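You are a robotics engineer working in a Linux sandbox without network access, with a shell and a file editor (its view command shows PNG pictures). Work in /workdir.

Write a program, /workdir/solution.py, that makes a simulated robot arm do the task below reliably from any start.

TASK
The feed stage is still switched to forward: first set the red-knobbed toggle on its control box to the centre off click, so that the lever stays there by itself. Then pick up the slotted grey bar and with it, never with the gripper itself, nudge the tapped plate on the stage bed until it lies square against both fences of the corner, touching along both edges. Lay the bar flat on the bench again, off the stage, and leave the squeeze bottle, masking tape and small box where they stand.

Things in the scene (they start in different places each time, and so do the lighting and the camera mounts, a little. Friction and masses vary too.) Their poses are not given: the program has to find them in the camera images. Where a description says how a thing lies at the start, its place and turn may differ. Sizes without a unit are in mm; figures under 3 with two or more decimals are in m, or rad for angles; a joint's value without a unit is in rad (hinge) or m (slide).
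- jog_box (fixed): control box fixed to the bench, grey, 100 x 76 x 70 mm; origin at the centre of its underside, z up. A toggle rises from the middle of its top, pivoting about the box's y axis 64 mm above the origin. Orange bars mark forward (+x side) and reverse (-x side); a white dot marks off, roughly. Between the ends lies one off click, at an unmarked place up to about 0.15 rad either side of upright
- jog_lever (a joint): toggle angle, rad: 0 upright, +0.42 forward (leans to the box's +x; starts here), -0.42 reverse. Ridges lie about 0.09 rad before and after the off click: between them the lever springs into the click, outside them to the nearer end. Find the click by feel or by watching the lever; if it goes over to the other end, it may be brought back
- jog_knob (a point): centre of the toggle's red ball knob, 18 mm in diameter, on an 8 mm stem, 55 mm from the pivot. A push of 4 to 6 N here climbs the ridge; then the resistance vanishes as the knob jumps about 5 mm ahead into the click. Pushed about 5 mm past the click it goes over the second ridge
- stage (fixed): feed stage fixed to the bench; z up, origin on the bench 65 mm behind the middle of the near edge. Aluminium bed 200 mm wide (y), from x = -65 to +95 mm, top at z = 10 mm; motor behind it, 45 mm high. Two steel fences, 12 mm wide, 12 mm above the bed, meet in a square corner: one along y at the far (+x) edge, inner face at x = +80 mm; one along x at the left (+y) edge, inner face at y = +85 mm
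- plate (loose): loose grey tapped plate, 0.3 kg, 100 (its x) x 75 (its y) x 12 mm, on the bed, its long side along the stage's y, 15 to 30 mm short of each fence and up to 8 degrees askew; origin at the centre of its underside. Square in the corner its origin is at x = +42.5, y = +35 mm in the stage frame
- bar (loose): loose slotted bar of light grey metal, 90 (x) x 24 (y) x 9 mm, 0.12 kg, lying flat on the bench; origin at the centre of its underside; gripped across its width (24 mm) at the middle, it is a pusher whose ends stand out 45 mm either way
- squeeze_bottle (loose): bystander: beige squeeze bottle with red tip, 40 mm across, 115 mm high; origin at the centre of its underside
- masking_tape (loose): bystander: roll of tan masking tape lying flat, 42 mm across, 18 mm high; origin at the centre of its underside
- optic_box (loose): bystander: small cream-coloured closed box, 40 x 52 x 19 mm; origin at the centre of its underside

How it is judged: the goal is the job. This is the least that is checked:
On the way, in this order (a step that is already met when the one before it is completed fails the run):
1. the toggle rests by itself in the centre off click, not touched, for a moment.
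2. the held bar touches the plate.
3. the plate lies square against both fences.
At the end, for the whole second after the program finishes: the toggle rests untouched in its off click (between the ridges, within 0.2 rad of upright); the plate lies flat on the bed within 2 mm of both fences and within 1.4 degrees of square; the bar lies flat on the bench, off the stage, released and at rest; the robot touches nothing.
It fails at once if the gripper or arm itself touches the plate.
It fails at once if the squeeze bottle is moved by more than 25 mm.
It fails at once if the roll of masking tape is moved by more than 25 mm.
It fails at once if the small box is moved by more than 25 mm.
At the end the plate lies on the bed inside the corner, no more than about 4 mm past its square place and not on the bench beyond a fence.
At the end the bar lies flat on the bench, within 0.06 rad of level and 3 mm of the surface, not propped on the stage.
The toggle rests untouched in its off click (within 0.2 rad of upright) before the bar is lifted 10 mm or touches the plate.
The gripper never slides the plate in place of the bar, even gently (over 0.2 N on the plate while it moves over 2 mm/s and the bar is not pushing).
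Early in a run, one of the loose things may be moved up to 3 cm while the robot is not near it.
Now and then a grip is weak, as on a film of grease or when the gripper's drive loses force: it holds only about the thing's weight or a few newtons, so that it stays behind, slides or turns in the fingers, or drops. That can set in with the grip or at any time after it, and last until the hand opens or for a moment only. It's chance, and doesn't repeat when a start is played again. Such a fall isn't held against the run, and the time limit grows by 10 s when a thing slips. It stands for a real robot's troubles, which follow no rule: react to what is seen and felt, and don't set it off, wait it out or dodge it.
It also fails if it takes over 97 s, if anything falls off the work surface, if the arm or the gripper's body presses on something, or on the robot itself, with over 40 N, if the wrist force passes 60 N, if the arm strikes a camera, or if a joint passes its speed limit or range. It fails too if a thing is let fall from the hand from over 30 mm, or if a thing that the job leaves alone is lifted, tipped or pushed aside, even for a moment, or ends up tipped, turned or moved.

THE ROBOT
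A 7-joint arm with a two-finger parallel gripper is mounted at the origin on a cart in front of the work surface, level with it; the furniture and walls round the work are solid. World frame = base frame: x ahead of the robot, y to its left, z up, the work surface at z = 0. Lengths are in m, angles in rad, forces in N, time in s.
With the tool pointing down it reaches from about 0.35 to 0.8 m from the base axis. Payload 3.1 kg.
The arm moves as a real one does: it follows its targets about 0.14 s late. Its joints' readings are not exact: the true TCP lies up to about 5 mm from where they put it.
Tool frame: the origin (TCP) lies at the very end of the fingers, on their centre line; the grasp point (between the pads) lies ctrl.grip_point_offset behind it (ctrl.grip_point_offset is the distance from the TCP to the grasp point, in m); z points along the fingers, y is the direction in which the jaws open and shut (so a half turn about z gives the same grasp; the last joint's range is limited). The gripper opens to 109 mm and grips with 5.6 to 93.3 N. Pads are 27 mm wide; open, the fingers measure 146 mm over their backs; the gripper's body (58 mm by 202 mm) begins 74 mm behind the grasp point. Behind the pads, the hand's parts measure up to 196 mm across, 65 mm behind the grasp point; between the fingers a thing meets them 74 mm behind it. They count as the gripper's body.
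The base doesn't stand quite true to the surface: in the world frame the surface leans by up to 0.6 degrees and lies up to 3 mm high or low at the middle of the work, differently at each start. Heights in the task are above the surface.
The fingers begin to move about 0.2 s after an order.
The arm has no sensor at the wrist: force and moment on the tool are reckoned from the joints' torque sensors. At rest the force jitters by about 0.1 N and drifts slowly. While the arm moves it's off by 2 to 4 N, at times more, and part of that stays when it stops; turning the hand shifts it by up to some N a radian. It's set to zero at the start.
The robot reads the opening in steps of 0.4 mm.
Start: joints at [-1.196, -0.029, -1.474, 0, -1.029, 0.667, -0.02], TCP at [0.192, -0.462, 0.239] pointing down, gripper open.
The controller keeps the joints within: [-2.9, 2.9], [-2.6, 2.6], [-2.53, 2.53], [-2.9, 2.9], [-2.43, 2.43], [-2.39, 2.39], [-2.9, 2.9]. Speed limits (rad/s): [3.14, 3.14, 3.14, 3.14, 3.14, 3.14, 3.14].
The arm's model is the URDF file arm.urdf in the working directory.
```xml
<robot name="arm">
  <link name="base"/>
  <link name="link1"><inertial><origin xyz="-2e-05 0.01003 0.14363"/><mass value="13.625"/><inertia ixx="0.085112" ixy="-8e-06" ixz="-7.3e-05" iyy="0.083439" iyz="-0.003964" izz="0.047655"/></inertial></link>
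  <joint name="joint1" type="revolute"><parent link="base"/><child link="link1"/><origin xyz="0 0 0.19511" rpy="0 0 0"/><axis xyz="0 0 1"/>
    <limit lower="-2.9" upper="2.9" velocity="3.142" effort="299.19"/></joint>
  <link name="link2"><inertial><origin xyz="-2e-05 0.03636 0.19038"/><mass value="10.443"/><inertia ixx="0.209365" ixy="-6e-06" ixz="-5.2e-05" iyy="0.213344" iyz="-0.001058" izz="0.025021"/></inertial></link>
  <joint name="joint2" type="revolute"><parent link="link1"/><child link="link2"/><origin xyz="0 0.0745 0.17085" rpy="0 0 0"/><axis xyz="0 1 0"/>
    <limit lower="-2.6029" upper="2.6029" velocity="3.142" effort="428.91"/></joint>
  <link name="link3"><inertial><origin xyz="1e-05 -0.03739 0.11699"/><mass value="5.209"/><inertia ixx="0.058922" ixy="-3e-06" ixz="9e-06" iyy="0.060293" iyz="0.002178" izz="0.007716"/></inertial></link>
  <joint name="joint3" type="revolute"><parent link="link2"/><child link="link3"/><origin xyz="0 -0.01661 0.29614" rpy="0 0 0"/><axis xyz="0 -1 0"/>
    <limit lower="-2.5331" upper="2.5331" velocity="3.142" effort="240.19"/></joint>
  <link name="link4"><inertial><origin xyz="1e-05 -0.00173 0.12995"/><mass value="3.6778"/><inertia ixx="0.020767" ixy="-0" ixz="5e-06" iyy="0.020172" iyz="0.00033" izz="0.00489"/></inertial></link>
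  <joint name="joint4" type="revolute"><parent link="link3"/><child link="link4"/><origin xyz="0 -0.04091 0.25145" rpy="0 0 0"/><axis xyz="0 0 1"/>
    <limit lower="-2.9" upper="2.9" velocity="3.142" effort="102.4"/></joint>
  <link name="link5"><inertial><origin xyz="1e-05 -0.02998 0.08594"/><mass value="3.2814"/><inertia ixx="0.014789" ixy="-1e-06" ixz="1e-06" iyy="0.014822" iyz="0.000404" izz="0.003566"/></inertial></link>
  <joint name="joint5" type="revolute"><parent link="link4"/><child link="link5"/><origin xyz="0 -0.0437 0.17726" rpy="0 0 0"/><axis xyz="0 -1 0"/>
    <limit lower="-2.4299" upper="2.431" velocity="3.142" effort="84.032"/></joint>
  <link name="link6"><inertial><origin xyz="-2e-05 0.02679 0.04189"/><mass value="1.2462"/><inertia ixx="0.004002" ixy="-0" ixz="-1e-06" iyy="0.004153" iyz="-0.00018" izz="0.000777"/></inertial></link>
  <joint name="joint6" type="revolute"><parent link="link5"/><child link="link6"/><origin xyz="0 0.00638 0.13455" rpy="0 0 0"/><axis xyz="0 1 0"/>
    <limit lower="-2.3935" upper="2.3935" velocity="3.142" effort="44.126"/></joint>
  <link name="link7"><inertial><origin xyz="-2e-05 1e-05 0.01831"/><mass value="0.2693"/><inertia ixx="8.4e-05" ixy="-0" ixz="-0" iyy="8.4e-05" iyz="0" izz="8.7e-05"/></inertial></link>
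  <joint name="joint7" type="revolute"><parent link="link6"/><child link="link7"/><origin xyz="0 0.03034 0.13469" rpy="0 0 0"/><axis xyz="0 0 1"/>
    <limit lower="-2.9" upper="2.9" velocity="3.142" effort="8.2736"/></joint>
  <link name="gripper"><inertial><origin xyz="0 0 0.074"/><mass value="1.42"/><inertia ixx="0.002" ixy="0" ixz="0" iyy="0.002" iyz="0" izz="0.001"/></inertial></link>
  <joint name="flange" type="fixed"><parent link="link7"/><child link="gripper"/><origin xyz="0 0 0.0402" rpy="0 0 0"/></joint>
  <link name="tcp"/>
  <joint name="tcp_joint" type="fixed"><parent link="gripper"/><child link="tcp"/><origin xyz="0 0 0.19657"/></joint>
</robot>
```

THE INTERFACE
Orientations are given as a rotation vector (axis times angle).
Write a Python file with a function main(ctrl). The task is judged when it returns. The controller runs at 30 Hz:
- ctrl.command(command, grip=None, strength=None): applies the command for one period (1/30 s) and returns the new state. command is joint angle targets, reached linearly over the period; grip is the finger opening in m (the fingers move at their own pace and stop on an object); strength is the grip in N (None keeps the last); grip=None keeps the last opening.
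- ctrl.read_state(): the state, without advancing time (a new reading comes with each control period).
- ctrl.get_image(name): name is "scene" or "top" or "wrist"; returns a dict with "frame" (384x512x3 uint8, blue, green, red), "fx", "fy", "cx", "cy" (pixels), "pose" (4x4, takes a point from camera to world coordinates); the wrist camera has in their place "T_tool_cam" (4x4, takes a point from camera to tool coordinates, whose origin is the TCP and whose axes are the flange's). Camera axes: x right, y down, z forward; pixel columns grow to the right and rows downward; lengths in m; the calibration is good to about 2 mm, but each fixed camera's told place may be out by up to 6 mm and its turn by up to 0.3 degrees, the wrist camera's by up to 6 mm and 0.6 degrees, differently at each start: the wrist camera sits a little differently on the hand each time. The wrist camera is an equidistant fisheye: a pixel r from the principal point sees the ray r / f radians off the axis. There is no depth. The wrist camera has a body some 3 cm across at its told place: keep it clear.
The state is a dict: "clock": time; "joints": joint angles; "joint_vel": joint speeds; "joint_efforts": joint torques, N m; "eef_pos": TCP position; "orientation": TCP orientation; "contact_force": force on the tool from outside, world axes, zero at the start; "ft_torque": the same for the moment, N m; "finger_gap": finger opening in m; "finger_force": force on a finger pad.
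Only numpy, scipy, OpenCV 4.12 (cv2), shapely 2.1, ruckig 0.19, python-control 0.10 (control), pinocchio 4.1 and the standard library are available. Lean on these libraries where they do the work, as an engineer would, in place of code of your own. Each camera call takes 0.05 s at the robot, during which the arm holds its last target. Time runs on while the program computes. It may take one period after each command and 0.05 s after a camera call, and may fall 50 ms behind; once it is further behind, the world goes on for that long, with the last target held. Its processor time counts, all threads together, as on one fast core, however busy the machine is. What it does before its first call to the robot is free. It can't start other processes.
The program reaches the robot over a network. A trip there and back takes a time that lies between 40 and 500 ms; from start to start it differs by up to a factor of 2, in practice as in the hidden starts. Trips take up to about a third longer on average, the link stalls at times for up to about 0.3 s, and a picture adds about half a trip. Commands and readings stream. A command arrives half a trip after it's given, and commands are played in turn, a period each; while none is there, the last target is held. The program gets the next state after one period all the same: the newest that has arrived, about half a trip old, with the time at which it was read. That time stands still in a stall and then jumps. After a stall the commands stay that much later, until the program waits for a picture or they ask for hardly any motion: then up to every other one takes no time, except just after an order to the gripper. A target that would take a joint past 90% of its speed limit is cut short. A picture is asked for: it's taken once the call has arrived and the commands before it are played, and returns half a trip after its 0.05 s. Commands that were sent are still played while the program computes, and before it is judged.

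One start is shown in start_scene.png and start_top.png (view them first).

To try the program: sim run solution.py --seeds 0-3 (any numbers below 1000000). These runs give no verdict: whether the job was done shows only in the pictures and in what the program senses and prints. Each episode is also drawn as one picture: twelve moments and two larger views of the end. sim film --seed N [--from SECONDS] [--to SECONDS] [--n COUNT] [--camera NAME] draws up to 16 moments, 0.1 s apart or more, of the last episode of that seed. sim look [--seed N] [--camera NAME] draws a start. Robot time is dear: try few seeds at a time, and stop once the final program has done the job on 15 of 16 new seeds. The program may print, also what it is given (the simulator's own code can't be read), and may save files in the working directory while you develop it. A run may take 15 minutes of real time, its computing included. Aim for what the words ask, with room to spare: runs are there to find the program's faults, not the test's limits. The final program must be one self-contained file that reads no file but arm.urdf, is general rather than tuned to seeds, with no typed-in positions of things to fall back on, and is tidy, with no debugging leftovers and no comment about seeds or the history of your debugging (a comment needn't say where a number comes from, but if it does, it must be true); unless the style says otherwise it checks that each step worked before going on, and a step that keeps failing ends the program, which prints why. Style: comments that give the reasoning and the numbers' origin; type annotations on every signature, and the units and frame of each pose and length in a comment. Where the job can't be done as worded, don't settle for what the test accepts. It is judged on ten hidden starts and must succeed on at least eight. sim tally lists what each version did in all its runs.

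View /workdir/start_scene.png

View /workdir/start_top.png

```bash
cd /workdir; ls -la; sim --help; sim run --help; sim look --help; sim film --help; nproc; python -V
```

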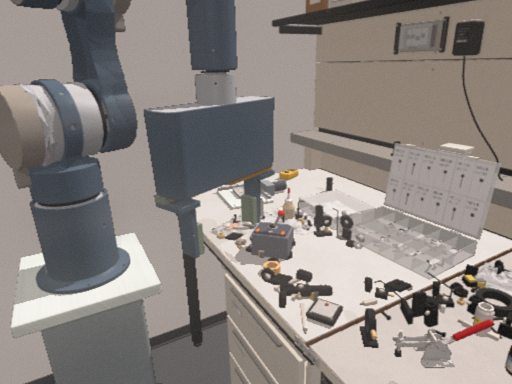

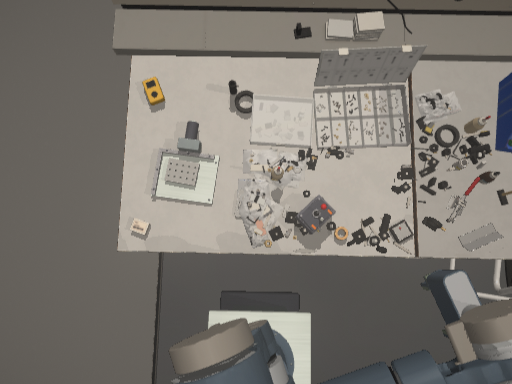

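```text
total 552
drwxr-xr-x  3 agent agent   4096 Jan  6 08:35 .
drwxr-xr-x 23 root  root    4096 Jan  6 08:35 ..
-rw-r--r--  1 agent agent   3497 Jan  1  1970 arm.urdf
drwxr-xr-x  2 agent agent   4096 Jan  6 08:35 pics
-rw-r--r--  1 agent agent 328022 Jan  1  1970 start_scene.png
-rw-r--r--  1 agent agent 216114 Jan  1  1970 start_top.png
usage: sim [-h] {run,look,film,tally} ...

positional arguments:
  {run,look,film,tally}

options:
  -h, --help            show this help message and exit
usage: sim run [-h] [--seeds SEEDS] [--film] program

positional arguments:
  program

options:
  -h, --help     show this help message and exit
  --seeds SEEDS
  --film
usage: sim look [-h] [--seed SEED] [--camera CAMERA]

options:
  -h, --help       show this help message and exit
  --seed SEED
  --camera CAMERA
usage: sim film [-h] [--seed SEED] [--from START] [--to STOP] [--n N]
                [--camera CAMERA]

options:
  -h, --help       show this help message and exit
  --seed SEED
  --from START
  --to STOP
  --n N
  --camera CAMERA
4
Python 3.13.15
```

```bash
cd /workdir; cat arm.urdf | head -5; for s in 0 1 2 3 4 5; do sim look --seed $s --camera top; done; sim look --seed 0 --camera wrist; sim look --seed 0; ls -la pics; python -c "import cv2,pinocchio,ruckig,matplotlib"
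```

```text
<robot name="arm">
  <link name="base"/>
  <link name="link1"><inertial><origin xyz="-2e-05 0.01003 0.14363"/><mass value="13.625"/><inertia ixx="0.085112" ixy="-8e-06" ixz="-7.3e-05" iyy="0.083439" iyz="-0.003964" izz="0.047655"/></inertial></link>
  <joint name="joint1" type="revolute"><parent link="base"/><child link="link1"/><origin xyz="0 0 0.19511" rpy="0 0 0"/><axis xyz="0 0 1"/>
    <limit lower="-2.9" upper="2.9" velocity="3.142" effort="299.19"/></joint>
picture: /workdir/pics/look_1.png
picture: /workdir/pics/look_2.png
picture: /workdir/pics/look_3.png
picture: /workdir/pics/look_4.png
picture: /workdir/pics/look_5.png
picture: /workdir/pics/look_6.png
picture: /workdir/pics/look_7.png
picture: /workdir/pics/look_8.png
total 1904
drwxr-xr-x 2 agent agent   4096 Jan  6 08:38 .
drwxr-xr-x 3 agent agent   4096 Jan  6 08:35 ..
-rw-r--r-- 1 agent agent 217476 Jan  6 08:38 look_1.png
-rw-r--r-- 1 agent agent 219565 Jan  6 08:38 look_2.png
-rw-r--r-- 1 agent agent 226152 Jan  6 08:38 look_3.png
-rw-r--r-- 1 agent agent 221486 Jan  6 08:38 look_4.png
-rw-r--r-- 1 agent agent 222837 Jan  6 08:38 look_5.png
-rw-r--r-- 1 agent agent 222368 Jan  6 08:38 look_6.png
-rw-r--r-- 1 agent agent 265426 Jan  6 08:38 look_7.png
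-rw-r--r-- 1 agent agent 324320 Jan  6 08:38 look_8.png
```

```bash
cd /workdir; python -c "
import cv2,numpy as np
ims=[cv2.resize(cv2.imread(f'pics/look_{i}.png')[60:280,100:440],None,fx=2.5,fy=2.5,interpolation=cv2.INTER_CUBIC) for i in range(1,7)]
cv2.imwrite('pics/m.png',np.vstack([np.hstack(ims[i:i+2]) for i in (0,2,4)]))"
```

View /workdir/pics/m.png

View /workdir/pics/look_7.png

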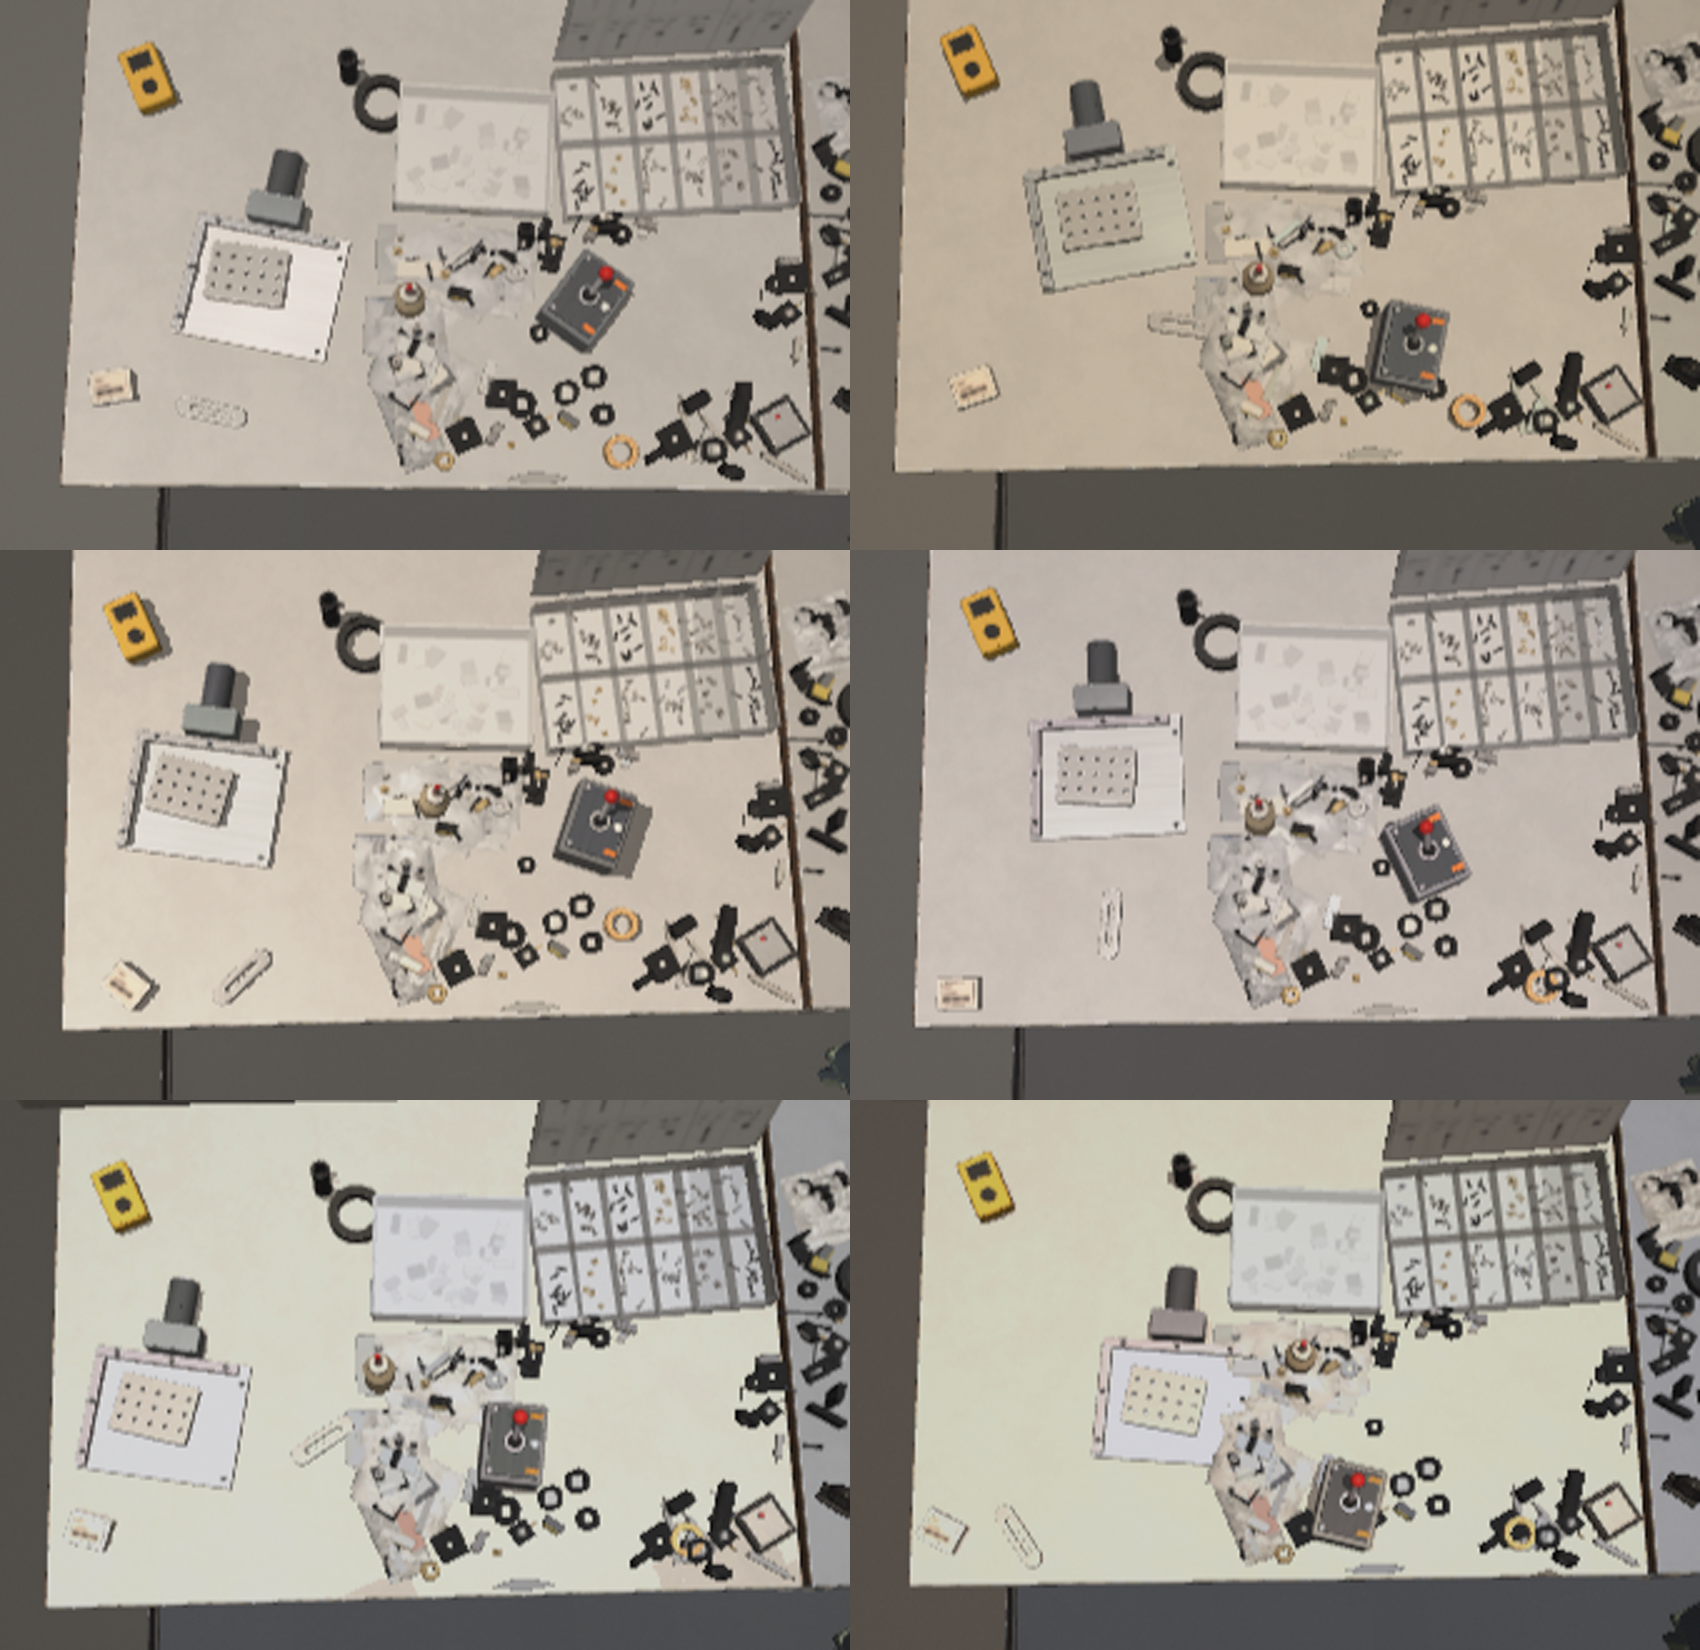

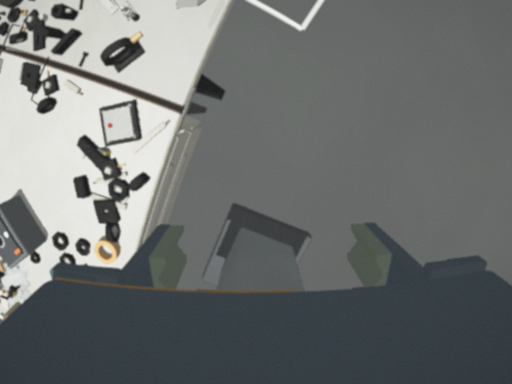

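```bash
cd /workdir; mkdir -p looks; for i in 0 1 2 3 4 5; do cp pics/look_$((i+1)).png looks/top_$i.png; done; for s in $(seq 6 28); do p=$(sim look --seed $s --camera top | awk '{print $2}'); cp $p looks/top_$s.png; done; cp start_top.png looks/top_29.png; python -c "
import cv2,numpy as np
for k in (0,1):
  ims=[cv2.resize(cv2.imread(f'looks/top_{i}.png')[100:270,110:370],None,fx=2.4,fy=2.4,interpolation=cv2.INTER_CUBIC) for i in range(6+12*k,18+12*k)]
  cv2.imwrite(f'pics/m{k}.png',np.vstack([np.hstack(ims[i:i+3]) for i in (0,3,6,9)]))"
```

View /workdir/pics/m0.png

View /workdir/pics/m1.png

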